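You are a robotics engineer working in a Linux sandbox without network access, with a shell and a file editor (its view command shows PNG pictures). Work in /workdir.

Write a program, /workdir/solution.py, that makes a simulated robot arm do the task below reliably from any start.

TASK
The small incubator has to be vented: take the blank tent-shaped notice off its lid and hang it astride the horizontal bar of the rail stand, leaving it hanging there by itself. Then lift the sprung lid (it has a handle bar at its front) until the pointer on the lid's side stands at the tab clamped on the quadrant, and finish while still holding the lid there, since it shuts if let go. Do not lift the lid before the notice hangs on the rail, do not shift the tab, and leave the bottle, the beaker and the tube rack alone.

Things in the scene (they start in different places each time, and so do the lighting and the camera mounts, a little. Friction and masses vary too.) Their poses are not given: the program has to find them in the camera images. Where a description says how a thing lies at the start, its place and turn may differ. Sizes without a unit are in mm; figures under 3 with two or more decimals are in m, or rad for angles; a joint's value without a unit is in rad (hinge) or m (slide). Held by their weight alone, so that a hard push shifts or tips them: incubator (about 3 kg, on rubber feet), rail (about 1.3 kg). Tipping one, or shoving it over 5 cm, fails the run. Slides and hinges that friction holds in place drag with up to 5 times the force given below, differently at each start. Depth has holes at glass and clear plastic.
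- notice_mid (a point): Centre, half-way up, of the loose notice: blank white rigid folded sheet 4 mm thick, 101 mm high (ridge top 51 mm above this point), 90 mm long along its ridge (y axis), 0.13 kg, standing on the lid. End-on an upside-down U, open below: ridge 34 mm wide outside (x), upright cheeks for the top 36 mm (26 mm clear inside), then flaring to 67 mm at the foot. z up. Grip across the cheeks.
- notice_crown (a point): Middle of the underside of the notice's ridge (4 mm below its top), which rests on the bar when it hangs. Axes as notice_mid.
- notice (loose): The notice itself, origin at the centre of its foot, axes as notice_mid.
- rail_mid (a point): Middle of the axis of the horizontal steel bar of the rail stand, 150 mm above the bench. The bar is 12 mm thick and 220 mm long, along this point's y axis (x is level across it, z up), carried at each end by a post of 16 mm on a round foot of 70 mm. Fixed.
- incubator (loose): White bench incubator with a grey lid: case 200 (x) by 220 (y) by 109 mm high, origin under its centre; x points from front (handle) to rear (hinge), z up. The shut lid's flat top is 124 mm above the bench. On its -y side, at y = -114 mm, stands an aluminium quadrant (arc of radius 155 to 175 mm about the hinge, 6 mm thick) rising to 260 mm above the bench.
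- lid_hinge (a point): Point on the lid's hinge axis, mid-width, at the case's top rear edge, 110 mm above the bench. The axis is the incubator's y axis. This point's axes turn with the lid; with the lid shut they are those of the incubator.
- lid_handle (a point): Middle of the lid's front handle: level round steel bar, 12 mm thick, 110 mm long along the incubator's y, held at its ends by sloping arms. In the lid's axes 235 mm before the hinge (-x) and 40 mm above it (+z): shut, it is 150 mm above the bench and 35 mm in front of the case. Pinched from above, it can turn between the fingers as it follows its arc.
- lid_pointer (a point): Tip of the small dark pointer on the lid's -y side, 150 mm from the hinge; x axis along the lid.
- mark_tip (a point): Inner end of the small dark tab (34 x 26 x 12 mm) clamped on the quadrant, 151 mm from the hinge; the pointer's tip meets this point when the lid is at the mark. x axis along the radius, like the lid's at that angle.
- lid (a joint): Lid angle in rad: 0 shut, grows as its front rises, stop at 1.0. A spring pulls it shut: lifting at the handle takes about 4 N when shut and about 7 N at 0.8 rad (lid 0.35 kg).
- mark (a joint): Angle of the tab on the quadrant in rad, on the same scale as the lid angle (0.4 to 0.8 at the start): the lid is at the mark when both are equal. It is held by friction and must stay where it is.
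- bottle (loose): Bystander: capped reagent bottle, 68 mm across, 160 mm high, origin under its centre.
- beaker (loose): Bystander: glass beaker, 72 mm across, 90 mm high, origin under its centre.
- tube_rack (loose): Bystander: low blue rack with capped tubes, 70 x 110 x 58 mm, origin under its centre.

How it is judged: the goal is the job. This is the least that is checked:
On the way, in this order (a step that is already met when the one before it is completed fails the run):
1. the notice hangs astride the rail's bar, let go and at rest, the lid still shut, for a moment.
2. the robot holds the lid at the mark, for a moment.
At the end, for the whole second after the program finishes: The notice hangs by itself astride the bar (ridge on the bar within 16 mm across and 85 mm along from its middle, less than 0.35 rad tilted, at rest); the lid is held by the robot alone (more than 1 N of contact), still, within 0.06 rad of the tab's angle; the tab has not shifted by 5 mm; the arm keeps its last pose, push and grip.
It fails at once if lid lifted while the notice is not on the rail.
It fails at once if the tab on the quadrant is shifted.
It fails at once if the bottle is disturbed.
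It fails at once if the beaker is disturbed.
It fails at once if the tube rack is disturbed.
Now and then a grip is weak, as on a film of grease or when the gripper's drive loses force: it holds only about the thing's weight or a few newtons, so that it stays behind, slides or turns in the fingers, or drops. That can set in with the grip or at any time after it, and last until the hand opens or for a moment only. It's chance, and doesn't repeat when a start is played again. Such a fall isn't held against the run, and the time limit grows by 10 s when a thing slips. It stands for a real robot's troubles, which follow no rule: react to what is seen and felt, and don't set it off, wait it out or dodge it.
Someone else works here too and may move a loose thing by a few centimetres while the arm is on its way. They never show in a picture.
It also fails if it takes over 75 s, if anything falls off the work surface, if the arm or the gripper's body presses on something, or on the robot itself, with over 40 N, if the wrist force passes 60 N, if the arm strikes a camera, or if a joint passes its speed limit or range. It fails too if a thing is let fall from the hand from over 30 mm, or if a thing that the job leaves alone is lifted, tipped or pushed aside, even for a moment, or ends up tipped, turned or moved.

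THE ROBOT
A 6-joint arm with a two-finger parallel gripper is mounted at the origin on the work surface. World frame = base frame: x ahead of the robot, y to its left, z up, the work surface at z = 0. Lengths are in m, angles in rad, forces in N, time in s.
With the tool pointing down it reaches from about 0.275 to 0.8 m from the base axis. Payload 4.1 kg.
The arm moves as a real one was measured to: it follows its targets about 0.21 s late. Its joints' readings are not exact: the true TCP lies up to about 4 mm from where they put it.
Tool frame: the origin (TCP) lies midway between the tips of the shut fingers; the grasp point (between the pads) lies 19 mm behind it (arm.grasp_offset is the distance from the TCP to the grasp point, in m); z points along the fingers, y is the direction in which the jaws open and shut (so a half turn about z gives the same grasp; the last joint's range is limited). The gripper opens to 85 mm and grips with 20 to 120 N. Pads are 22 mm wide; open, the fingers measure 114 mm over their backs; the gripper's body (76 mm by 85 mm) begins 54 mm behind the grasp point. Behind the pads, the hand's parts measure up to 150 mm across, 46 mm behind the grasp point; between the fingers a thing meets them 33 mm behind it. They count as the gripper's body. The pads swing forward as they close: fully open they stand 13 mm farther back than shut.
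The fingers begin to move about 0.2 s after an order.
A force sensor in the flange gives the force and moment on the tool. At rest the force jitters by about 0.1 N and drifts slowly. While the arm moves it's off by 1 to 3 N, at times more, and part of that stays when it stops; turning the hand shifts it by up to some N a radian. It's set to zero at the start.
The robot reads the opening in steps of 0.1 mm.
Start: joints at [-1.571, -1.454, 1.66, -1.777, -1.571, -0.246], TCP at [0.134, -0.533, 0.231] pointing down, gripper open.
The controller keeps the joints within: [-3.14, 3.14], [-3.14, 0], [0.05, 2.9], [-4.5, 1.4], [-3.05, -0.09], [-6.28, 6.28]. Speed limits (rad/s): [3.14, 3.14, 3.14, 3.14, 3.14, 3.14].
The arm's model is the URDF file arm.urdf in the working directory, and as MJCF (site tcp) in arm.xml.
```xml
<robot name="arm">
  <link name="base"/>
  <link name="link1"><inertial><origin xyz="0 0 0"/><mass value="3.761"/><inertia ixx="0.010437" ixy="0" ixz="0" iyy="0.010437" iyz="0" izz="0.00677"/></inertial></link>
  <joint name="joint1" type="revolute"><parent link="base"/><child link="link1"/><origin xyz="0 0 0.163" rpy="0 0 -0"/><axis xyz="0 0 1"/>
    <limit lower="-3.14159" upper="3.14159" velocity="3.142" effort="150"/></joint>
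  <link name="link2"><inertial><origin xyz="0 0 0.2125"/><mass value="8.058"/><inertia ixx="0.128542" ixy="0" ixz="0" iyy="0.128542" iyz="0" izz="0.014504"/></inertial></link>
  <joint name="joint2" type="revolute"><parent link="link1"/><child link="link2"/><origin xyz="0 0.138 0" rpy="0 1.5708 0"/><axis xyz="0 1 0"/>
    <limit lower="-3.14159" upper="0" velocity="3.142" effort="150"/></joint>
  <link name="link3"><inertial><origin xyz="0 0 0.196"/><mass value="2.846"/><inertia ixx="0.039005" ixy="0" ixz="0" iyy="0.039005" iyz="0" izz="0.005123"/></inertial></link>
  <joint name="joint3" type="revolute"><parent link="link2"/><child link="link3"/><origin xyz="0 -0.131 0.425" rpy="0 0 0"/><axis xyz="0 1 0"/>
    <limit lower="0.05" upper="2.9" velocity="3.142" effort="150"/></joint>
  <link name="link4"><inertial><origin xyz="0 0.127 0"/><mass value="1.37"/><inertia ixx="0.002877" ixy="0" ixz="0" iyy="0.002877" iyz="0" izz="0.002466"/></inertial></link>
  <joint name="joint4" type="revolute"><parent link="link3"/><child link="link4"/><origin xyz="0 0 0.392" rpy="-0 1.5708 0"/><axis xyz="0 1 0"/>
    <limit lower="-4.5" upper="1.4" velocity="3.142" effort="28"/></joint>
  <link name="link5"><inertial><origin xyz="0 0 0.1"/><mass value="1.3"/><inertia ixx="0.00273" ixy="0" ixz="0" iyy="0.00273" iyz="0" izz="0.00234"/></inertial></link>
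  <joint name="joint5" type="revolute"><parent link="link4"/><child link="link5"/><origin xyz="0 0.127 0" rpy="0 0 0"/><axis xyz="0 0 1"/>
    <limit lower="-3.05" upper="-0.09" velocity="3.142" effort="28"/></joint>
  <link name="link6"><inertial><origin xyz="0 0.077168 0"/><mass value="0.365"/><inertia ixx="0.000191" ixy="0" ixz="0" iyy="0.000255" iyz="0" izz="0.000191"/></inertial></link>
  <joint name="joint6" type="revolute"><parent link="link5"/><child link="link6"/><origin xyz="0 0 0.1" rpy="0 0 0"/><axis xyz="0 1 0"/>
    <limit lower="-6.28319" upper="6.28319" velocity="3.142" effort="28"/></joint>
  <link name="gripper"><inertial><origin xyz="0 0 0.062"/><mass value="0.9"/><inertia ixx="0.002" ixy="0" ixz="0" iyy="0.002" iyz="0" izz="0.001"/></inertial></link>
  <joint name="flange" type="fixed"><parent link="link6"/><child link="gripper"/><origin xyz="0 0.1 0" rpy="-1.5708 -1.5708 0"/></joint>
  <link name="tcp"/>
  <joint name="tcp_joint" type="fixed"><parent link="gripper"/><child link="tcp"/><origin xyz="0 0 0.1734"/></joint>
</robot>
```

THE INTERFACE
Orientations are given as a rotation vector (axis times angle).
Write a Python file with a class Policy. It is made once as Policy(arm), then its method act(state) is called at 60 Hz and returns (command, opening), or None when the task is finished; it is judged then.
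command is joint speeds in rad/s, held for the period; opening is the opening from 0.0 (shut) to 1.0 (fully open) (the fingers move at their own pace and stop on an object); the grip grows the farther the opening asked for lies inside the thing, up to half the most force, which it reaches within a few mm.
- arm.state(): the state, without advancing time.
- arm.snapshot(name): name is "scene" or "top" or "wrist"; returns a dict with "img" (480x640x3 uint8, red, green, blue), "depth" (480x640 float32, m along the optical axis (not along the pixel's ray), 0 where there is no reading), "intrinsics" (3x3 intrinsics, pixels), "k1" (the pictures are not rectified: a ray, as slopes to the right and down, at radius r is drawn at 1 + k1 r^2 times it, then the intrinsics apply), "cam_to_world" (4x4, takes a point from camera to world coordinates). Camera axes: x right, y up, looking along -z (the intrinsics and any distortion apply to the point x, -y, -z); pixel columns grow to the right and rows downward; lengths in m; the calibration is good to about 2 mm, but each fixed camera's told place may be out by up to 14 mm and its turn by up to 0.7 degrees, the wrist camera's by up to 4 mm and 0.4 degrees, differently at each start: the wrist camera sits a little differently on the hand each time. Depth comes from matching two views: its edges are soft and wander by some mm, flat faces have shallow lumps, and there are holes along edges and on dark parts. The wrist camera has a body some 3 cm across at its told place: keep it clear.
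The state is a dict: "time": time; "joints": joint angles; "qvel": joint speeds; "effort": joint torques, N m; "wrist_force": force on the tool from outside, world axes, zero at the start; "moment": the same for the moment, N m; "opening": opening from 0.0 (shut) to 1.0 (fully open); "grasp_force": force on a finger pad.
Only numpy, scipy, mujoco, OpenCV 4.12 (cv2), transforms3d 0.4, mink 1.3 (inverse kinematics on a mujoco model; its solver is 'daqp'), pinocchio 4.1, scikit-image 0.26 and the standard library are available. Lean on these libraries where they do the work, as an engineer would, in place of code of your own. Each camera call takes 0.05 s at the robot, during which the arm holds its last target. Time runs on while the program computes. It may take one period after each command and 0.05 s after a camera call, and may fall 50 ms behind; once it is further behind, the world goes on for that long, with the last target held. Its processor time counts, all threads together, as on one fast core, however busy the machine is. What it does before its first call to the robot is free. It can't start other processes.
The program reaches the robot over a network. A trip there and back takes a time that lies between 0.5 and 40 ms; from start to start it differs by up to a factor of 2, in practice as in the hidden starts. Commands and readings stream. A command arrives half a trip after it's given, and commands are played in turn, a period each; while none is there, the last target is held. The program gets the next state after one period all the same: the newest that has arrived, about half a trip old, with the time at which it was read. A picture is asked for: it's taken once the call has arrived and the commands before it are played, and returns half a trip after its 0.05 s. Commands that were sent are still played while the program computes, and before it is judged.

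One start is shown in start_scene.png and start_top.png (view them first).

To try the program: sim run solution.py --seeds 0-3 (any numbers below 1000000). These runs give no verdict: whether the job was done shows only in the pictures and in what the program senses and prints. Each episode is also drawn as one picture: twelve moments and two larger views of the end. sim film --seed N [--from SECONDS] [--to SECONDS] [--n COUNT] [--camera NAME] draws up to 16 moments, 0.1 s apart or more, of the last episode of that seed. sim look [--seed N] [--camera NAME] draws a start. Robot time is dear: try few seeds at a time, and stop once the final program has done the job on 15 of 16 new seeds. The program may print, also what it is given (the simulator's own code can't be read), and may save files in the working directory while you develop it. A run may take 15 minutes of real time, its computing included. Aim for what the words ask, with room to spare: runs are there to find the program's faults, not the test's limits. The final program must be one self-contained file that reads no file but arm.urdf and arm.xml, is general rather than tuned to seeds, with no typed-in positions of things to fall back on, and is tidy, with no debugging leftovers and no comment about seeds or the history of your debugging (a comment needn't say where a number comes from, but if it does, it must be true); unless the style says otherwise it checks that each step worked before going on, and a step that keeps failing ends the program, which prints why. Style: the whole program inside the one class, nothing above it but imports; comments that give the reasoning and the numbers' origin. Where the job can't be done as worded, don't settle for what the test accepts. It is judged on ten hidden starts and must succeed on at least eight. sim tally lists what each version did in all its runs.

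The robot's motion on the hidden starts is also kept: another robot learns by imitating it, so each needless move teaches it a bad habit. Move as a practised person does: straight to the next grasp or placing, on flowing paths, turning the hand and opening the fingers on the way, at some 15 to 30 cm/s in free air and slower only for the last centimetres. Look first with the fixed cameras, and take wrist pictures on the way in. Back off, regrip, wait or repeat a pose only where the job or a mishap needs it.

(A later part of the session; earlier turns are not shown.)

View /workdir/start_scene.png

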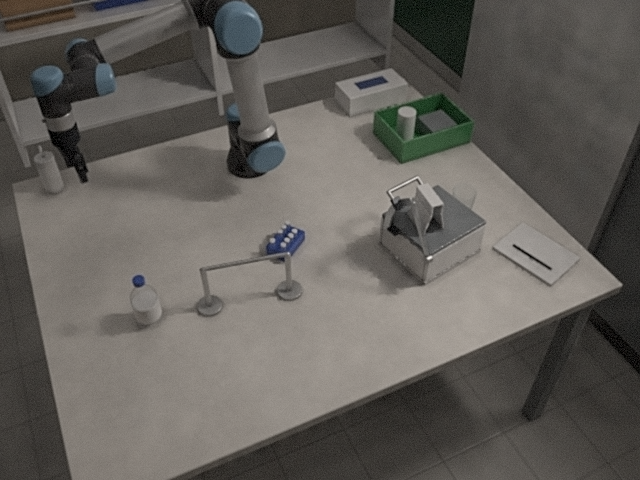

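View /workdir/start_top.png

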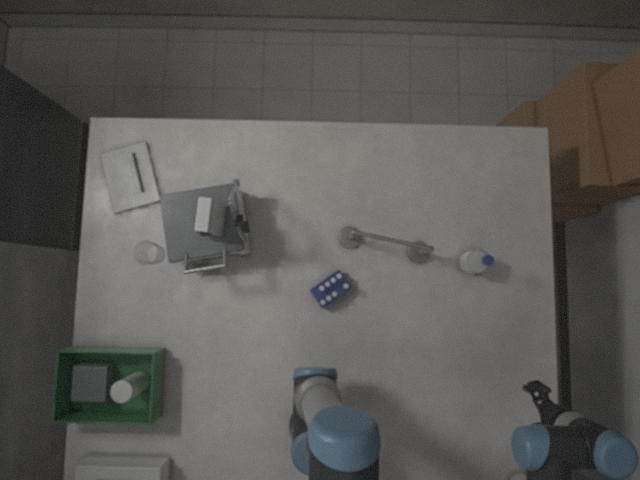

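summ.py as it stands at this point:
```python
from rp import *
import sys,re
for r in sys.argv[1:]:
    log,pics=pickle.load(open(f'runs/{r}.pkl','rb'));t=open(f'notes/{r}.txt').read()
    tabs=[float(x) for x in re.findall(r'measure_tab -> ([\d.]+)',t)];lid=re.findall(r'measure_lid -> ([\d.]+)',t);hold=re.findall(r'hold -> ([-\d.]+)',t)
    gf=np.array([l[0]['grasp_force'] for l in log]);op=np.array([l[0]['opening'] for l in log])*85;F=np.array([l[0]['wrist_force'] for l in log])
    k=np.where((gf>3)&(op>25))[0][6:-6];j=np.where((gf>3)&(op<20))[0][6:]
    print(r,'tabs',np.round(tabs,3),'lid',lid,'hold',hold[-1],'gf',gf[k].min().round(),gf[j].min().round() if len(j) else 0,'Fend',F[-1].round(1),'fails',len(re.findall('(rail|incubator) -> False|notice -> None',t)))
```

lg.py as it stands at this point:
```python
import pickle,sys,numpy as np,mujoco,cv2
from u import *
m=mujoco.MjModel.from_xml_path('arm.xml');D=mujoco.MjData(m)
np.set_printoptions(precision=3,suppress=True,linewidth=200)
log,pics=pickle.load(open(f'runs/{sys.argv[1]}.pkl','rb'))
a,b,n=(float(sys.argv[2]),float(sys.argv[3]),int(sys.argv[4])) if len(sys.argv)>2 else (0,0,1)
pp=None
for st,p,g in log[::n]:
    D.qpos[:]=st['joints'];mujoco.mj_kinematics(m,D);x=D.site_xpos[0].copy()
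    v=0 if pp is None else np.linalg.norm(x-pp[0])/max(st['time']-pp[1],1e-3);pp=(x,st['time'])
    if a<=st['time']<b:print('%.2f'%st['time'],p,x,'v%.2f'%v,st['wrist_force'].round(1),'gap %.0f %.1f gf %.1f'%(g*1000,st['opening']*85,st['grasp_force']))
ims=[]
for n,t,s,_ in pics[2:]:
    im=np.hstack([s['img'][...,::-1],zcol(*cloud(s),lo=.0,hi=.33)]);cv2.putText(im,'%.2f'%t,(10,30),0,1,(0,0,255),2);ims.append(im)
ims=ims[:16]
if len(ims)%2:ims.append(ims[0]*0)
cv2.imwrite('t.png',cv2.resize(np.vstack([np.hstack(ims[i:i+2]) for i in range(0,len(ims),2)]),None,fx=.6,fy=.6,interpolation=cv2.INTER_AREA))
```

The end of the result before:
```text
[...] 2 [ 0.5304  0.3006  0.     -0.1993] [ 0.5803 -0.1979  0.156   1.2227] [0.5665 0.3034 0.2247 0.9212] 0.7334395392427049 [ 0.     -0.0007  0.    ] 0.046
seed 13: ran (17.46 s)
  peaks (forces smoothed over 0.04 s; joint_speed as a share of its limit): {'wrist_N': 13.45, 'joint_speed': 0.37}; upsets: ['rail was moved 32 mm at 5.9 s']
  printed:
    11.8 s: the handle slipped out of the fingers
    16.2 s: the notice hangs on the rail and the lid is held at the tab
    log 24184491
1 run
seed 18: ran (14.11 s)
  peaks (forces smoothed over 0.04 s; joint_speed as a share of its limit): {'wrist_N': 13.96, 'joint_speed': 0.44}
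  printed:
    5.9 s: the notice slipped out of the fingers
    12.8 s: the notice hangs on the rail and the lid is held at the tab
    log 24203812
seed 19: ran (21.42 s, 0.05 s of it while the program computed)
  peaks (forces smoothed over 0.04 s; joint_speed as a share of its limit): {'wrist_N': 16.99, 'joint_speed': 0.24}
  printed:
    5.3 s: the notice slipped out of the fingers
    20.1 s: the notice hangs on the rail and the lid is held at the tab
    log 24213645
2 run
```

```bash
cd /workdir; python summ.py 24184491 24203812 24213645; grep -E "hold|rail|notice" notes/24203812.txt notes/24213645.txt | cut -d: -f2; python lg.py 24184491 3.5 16 8 | cut -c1-110;  ls -t pics | head -3; python lg.py 24213645
```

View /workdir/t.png

```text
24184491 tabs [0.63  0.642 0.636 0.648 0.647] lid ['0.6336', '0.6364'] hold 0.0223 gf 9.0 26.0 Fend [-2.5  0.8 -7.9] fails 0
   [0.05] find_rail -> [0.5145 0.1678 0.156  1.6202]  (0 ms)
   [0.05] find_notice -> [ 0.6162 -0.1912  0.2255  3.2066]  (4 ms)
   [2.61] find_notice -> [ 0.6136 -0.1968  0.2257  0.0581]  (0 ms)
   [2.88] find_notice -> [ 0.613  -0.1969  0.2259  0.0474]  (4 ms)
   [3.48] find_notice -> [ 0.6134 -0.1971  0.2261  0.0592]  (4 ms)
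   [7.19] find_notice -> [0.5016 0.151  0.1597 1.6305]  (6 ms)
   [0.05] find_rail -> [0.5194 0.312  0.156  1.6061]  (4 ms)
   [0.05] find_notice -> [ 0.501  -0.3013  0.2255  1.846 ]  (4 ms)
   [2.06] find_notice -> [ 0.4855 -0.311   0.2232  1.8376]  (0 ms)
   [2.33] find_notice -> [ 0.4859 -0.3108  0.2233  1.8262]  (4 ms)
   [2.91] find_notice -> [ 0.485  -0.3096  0.2234  1.8364]  (4 ms)
   [6.42] find_notice -> [0.4669 0.0089 0.1002 1.6355]  (4 ms)
   [7.18] find_notice -> [0.4668 0.0093 0.0996 1.6397]  (2 ms)
   [7.52] find_notice -> [0.4668 0.0098 0.0993 1.6433]  (2 ms)
   [8.40] find_notice -> [0.4661 0.0106 0.0995 1.6532]  (4 ms)
   [11.07] measure_hold -> 0.026  (0 ms)
   [11.07] track_rail -> True [0.5073 0.2998 0.1542 1.6097] (0 ms)
   [11.50] measure_hold -> 0.0258  (0 ms)
   [11.50] track_rail -> True [0.5088 0.3015 0.1544 1.5935] (0 ms)
   [12.59] measure_hold -> 0.0259  (0 ms)
   [12.59] track_rail -> True [0.5086 0.3015 0.1545 1.5943] (0 ms)
   [12.96] find_notice -> [0.5097 0.3023 0.1581 1.5946]  (7 ms)
3.59 [ 0.587 -0.144  0.194 -2.627] [ 0.587 -0.144  0.197] v0.06 [ 3.8  3.5 -0. ] gap 22 60.0 gf 0.0
3.73 [ 0.587 -0.144  0.194 -2.627] [ 0.587 -0.144  0.195] v0.02 [2.9 3.1 0.1] gap 22 60.0 gf 0.0
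3.86 [ 0.587 -0.144  0.194 -2.627] [ 0.587 -0.144  0.194] v0.01 [ 3.5  2.9 -0.2] gap 22 42.0 gf 0.0
3.99 [ 0.587 -0.144  0.194 -2.627] [ 0.587 -0.144  0.194] v0.00 [2.4 3.2 3.3] gap 22 33.0 gf 62.5
4.12 [ 0.587 -0.144  0.203 -2.627] [ 0.587 -0.144  0.194] v0.00 [ 3.5  3.1 -1.5] gap 22 33.0 gf 62.2
4.26 [ 0.587 -0.143  0.224 -2.625] [ 0.587 -0.144  0.199] v0.03 [ 3.1  2.6 -1.2] gap 22 36.9 gf 0.0
4.39 [ 0.59  -0.135  0.252 -2.608] [ 0.587 -0.144  0.213] v0.10 [ 3.4  2.2 -1.7] gap 22 32.6 gf 62.0
4.53 [ 0.595 -0.113  0.274 -2.564] [ 0.589 -0.139  0.235] v0.17 [ 2.5  1.8 -1.7] gap 22 32.6 gf 62.0
4.66 [ 0.604 -0.081  0.282 -2.497] [ 0.593 -0.125  0.258] v0.21 [ 3.   2.9 -2.4] gap 22 32.6 gf 62.0
4.79 [ 0.614 -0.045  0.283 -2.423] [ 0.6   -0.1    0.274] v0.23 [ 1.6  2.  -0.4] gap 22 32.6 gf 62.0
4.92 [ 0.624 -0.009  0.283 -2.35 ] [ 0.609 -0.067  0.28 ] v0.25 [ 1.6  3.  -1.1] gap 22 32.6 gf 62.0
5.06 [ 0.634  0.027  0.283 -2.276] [ 0.618 -0.033  0.282] v0.27 [ 2.1  1.7 -1.8] gap 22 32.6 gf 62.1
5.19 [ 0.644  0.063  0.283 -2.202] [0.628 0.003 0.283] v0.28 [ 3.7  3.7 -0.4] gap 22 32.6 gf 62.1
5.33 [ 0.653  0.099  0.283 -2.128] [0.638 0.039 0.283] v0.28 [ 2.9  2.  -1.2] gap 22 32.6 gf 62.1
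5.46 [ 0.663  0.133  0.283 -2.057] [0.648 0.075 0.283] v0.28 [ 0.7  4.5 -1.5] gap 22 32.6 gf 62.1
5.59 [ 0.67   0.159  0.278 -2.005] [0.657 0.11  0.283] v0.27 [ 1.2  4.2 -1.6] gap 22 32.6 gf 62.1
5.72 [ 0.673  0.171  0.263 -1.981] [0.665 0.139 0.28 ] v0.23 [ 2.2  2.6 -2. ] gap 22 32.6 gf 62.1
5.91 [ 0.673  0.173  0.246 -1.975] [0.671 0.164 0.266] v0.16 [ 0.2  3.1 -0.2] gap 22 32.6 gf 62.2
6.04 [ 0.672  0.172  0.24  -1.97 ] [0.673 0.17  0.255] v0.10 [ 2.3  2.4 -0.8] gap 22 32.6 gf 62.2
6.17 [ 0.67   0.171  0.241 -1.966] [0.672 0.172 0.245] v0.07 [ 1.7  2.9 -1.4] gap 22 32.6 gf 62.2
6.36 [ 0.67   0.171  0.241 -1.966] [0.671 0.172 0.242] v0.02 [ 1.3  2.1 -1.3] gap 22 32.6 gf 62.2
6.49 [ 0.67   0.172  0.235 -1.966] [0.67  0.172 0.241] v0.01 [ 1.8  1.8 -0.7] gap 22 32.6 gf 62.2
6.62 [ 0.669  0.172  0.219 -1.966] [0.67  0.172 0.237] v0.03 [ 1.6  2.  -0.9] gap 22 32.6 gf 62.2
6.76 [ 0.668  0.172  0.196 -1.967] [0.67  0.172 0.227] v0.08 [ 1.1  1.4 -1.1] gap 22 32.6 gf 62.2
6.89 [ 0.667  0.173  0.171 -1.967] [0.669 0.172 0.209] v0.14 [-0.1  2.4 -1.4] gap 22 32.6 gf 62.2
7.03 [ 0.666  0.173  0.151 -1.967] [0.668 0.173 0.186] v0.17 [ 2.4  0.3 -1.3] gap 22 32.6 gf 62.2
7.16 [ 0.665  0.173  0.141 -1.968] [0.667 0.173 0.165] v0.16 [ 0.9  3.1 -1.9] gap 22 32.6 gf 62.2
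7.29 [ 0.665  0.173  0.139 -1.968] [0.666 0.173 0.15 ] v0.11 [ 0.8  2.  -2. ] gap 22 32.6 gf 62.2
7.47 [ 0.665  0.173  0.139 -1.968] [0.665 0.173 0.141] v0.05 [ 1.2  1.8 -0.7] gap 60 32.6 gf 62.2
7.61 [ 0.665  0.173  0.139 -1.968] [0.665 0.173 0.14 ] v0.01 [1.3 1.9 0.4] gap 60 38.5 gf 0.0
7.80 [ 0.665  0.173  0.139 -1.968] [0.665 0.173 0.139] v0.00 [1.4 2.  0.5] gap 60 60.0 gf 0.0
7.93 [ 0.665  0.173  0.146 -1.968] [0.665 0.173 0.139] v0.00 [1.5 2.2 0.2] gap 60 60.0 gf 0.0
8.07 [ 0.664  0.172  0.166 -1.966] [0.665 0.173 0.143] v0.03 [ 1.1  1.8 -0.8] gap 60 60.0 gf 0.0
8.20 [ 0.658  0.164  0.198 -1.958] [0.665 0.173 0.156] v0.10 [ 1.2  1.6 -1.6] gap 60 60.0 gf 0.0
8.33 [ 0.643  0.145  0.233 -1.94 ] [0.661 0.168 0.18 ] v0.19 [ 1.4  3.9 -1.5] gap 60 60.0 gf 0.0
8.47 [ 0.621  0.118  0.261 -1.914] [0.651 0.155 0.212] v0.27 [ 2.2  3.1 -1.4] gap 60 60.0 gf 0.0
8.60 [ 0.598  0.089  0.276 -1.886] [0.634 0.133 0.242] v0.31 [2.2 3.3 0.5] gap 60 60.0 gf 0.0
8.73 [ 0.575  0.059  0.28  -1.858] [0.613 0.106 0.264] v0.30 [2.2 1.9 2.2] gap 60 60.0 gf 0.0
8.87 [ 0.552  0.03   0.28  -1.83 ] [0.591 0.077 0.275] v0.29 [-0.   1.4  0.8] gap 60 60.0 gf 0.0
9.00 [ 0.528  0.001  0.28  -1.802] [0.568 0.048 0.279] v0.28 [0.2 2.5 0.9] gap 60 60.0 gf 0.0
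9.13 [ 0.505 -0.028  0.28  -1.774] [0.544 0.019 0.28 ] v0.28 [0.7 0.  1.2] gap 60 60.0 gf 0.0
9.27 [ 0.482 -0.057  0.28  -1.746] [ 0.521 -0.01   0.28 ] v0.28 [ 0.4  1.6 -1.2] gap 60 60.0 gf 0.0
9.40 [ 0.46  -0.085  0.276 -1.72 ] [ 0.498 -0.039  0.28 ] v0.28 [-0.3  2.4  0.1] gap 60 60.0 gf 0.0
9.53 [ 0.445 -0.105  0.263 -1.701] [ 0.476 -0.068  0.278] v0.27 [ 0.8 -1.2  1.2] gap 40 60.0 gf 0.0
9.72 [ 0.437 -0.114  0.241 -1.692] [ 0.453 -0.095  0.268] v0.20 [1.5 0.7 1.8] gap 40 60.0 gf 0.0
9.85 [ 0.434 -0.115  0.214 -1.691] [ 0.443 -0.107  0.253] v0.16 [0.3 1.7 1.1] gap 40 51.8 gf 0.0
9.98 [ 0.434 -0.115  0.187 -1.691] [ 0.438 -0.113  0.23 ] v0.18 [0.4 1.4 0.7] gap 40 40.0 gf 0.0
10.17 [ 0.434 -0.116  0.161 -1.689] [ 0.435 -0.115  0.198] v0.17 [1.8 1.8 0.1] gap 40 40.0 gf 0.0
10.30 [ 0.433 -0.116  0.142 -1.686] [ 0.434 -0.116  0.176] v0.16 [-0.2  1.   0.8] gap 40 40.0 gf 0.0
10.43 [ 0.433 -0.116  0.132 -1.685] [ 0.434 -0.116  0.155] v0.16 [ 0.5  0.9 -0.6] gap 40 40.0 gf 0.0
10.57 [ 0.433 -0.116  0.129 -1.685] [ 0.433 -0.116  0.14 ] v0.11 [0.2 1.7 0.5] gap 40 40.0 gf 0.0
10.75 [ 0.433 -0.116  0.129 -1.685] [ 0.433 -0.116  0.132] v0.05 [ 0.9  1.4 -0.1] gap 10 40.0 gf 0.0
10.88 [ 0.433 -0.116  0.129 -1.685] [ 0.433 -0.116  0.13 ] v0.01 [ 0.6  1.6 -0. ] gap 10 34.2 gf 0.0
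11.02 [ 0.433 -0.116  0.129 -1.685] [ 0.433 -0.116  0.13 ] v0.00 [0.9 1.5 0. ] gap 10 14.3 gf 0.0
11.15 [ 0.433 -0.116  0.13  -1.685] [ 0.433 -0.116  0.13 ] v0.00 [4.1 1.6 0.3] gap 10 10.7 gf 32.3
11.28 [ 0.434 -0.116  0.136 -1.685] [ 0.433 -0.116  0.13 ] v0.00 [ 4.9  1.4 -2.5] gap 10 10.7 gf 32.1
11.42 [ 0.437 -0.117  0.149 -1.685] [ 0.434 -0.116  0.133] v0.02 [ 5.3 -0.3 -5.1] gap 10 10.7 gf 32.0
11.55 [ 0.443 -0.117  0.168 -1.685] [ 0.436 -0.117  0.142] v0.07 [ 1.5  0.4 -6.2] gap 10 10.7 gf 31.9
11.68 [ 0.451 -0.118  0.188 -1.685] [ 0.44  -0.117  0.157] v0.12 [ 0.5 -0.2 -0.6] gap 10 23.7 gf 0.0
11.82 [ 0.46  -0.12   0.208 -1.685] [ 0.446 -0.118  0.175] v0.15 [ 0.8  1.3 -0.8] gap 10 11.1 gf 0.0
11.95 [ 0.467 -0.12   0.221 -1.685] [ 0.455 -0.119  0.195] v0.16 [1.7 0.4 0.2] gap 40 10.1 gf 0.0
12.08 [ 0.468 -0.12   0.222 -1.685] [ 0.463 -0.12   0.211] v0.14 [0.9 0.8 0.3] gap 40 13.5 gf 0.0
12.22 [ 0.468 -0.12   0.222 -1.685] [ 0.466 -0.12   0.219] v0.06 [0.5 1.8 0.4] gap 40 33.2 gf 0.0
12.35 [ 0.462 -0.12   0.222 -1.686] [ 0.467 -0.12   0.221] v0.02 [ 0.9  1.8 -0.4] gap 40 40.0 gf 0.0
12.48 [ 0.446 -0.117  0.22  -1.689] [ 0.464 -0.12   0.222] v0.02 [1.9 1.7 0.2] gap 40 40.0 gf 0.0
12.67 [ 0.435 -0.116  0.209 -1.69 ] [ 0.451 -0.118  0.22 ] v0.07 [1.1 1.  0.7] gap 40 40.0 gf 0.0
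12.80 [ 0.434 -0.117  0.189 -1.689] [ 0.441 -0.117  0.214] v0.08 [0.8 2.4 0.9] gap 40 40.0 gf 0.0
12.98 [ 0.434 -0.117  0.165 -1.688] [ 0.436 -0.117  0.196] v0.11 [0.7 2.6 1.4] gap 40 40.0 gf 0.0
13.12 [ 0.434 -0.117  0.145 -1.687] [ 0.435 -0.117  0.178] v0.13 [1.2 0.  1. ] gap 40 40.0 gf 0.0
13.25 [ 0.433 -0.116  0.133 -1.687] [ 0.434 -0.117  0.158] v0.15 [0.1 1.4 0.9] gap 40 40.0 gf 0.0
13.38 [ 0.433 -0.116  0.13  -1.687] [ 0.434 -0.117  0.142] v0.12 [ 0.5  1.3 -0.2] gap 40 40.0 gf 0.0
13.57 [ 0.433 -0.116  0.13  -1.687] [ 0.433 -0.116  0.132] v0.05 [ 0.7  1.3 -0.3] gap 10 40.0 gf 0.0
13.71 [ 0.433 -0.116  0.13  -1.687] [ 0.433 -0.116  0.13 ] v0.01 [0.5 1.3 0.5] gap 10 36.4 gf 0.0
13.84 [ 0.433 -0.116  0.13  -1.687] [ 0.433 -0.116  0.13 ] v0.00 [0.9 1.3 0.5] gap 10 16.8 gf 0.0
13.97 [ 0.433 -0.116  0.13  -1.687] [ 0.433 -0.116  0.13 ] v0.00 [-0.6  1.9  2.1] gap 10 10.7 gf 32.4
14.11 [ 0.434 -0.116  0.135 -1.687] [ 0.433 -0.116  0.13 ] v0.00 [ 0.8  1.4 -0.3] gap 10 10.7 gf 32.2
14.24 [ 0.437 -0.117  0.147 -1.687] [ 0.434 -0.116  0.132] v0.02 [ 3.3  0.1 -5.7] gap 10 10.7 gf 32.0
14.38 [ 0.442 -0.117  0.165 -1.687] [ 0.435 -0.117  0.14 ] v0.06 [ 2.8  0.7 -6.1] gap 10 10.7 gf 31.9
14.51 [ 0.45  -0.118  0.186 -1.687] [ 0.439 -0.117  0.154] v0.11 [-3.2  1.4 -6. ] gap 10 10.7 gf 31.9
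14.64 [ 0.459 -0.119  0.206 -1.687] [ 0.445 -0.118  0.172] v0.14 [-7.9  1.8 -3.6] gap 10 10.7 gf 31.8
14.78 [ 0.469 -0.121  0.224 -1.687] [ 0.453 -0.119  0.192] v0.16 [-9.5  3.5 -2.9] gap 10 10.7 gf 31.6
14.91 [ 0.482 -0.122  0.242 -1.687] [ 0.462 -0.12   0.211] v0.16 [-6.8  1.5 -4.7] gap 10 10.7 gf 31.3
15.04 [ 0.493 -0.124  0.256 -1.687] [ 0.474 -0.121  0.229] v0.16 [-2.   1.3 -7. ] gap 10 10.7 gf 30.9
15.18 [ 0.5   -0.124  0.263 -1.687] [ 0.485 -0.123  0.245] v0.15 [-0.6  0.8 -8.9] gap 10 10.6 gf 30.5
15.31 [ 0.502 -0.125  0.266 -1.687] [ 0.494 -0.124  0.256] v0.11 [  3.3  -0.7 -11.6] gap 10 10.6 gf 30.1
15.44 [ 0.503 -0.125  0.266 -1.687] [ 0.499 -0.124  0.262] v0.06 [  3.   -0.4 -13.3] gap 10 10.6 gf 30.1
15.57 [ 0.503 -0.125  0.265 -1.687] [ 0.501 -0.125  0.264] v0.02 [  0.5  -0.3 -11.1] gap 10 10.6 gf 30.2
15.76 [ 0.503 -0.125  0.265 -1.687] [ 0.502 -0.125  0.264] v0.01 [-1.5  0.4 -8.9] gap 10 10.6 gf 30.4
15.89 [ 0.503 -0.125  0.265 -1.687] [ 0.502 -0.125  0.264] v0.00 [-2.2  0.8 -8. ] gap 10 10.6 gf 30.5
film_36_19.png
film_36_18.png
film_34_13.png
Traceback (most recent call last):
  File "/workdir/summ.py", line 8, in <module>
    print(r,'tabs',np.round(tabs,3),'lid',lid,'hold',hold[-1],'gf',gf[k].min().round(),gf[j].min().round() if len(j) else 0,'Fend',F[-1].round(1),'fails',len(re.findall('(rail|incubator) -> False|notice -> None',t)))
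                                                     ~~~~^^^^
IndexError: list index out of range
```

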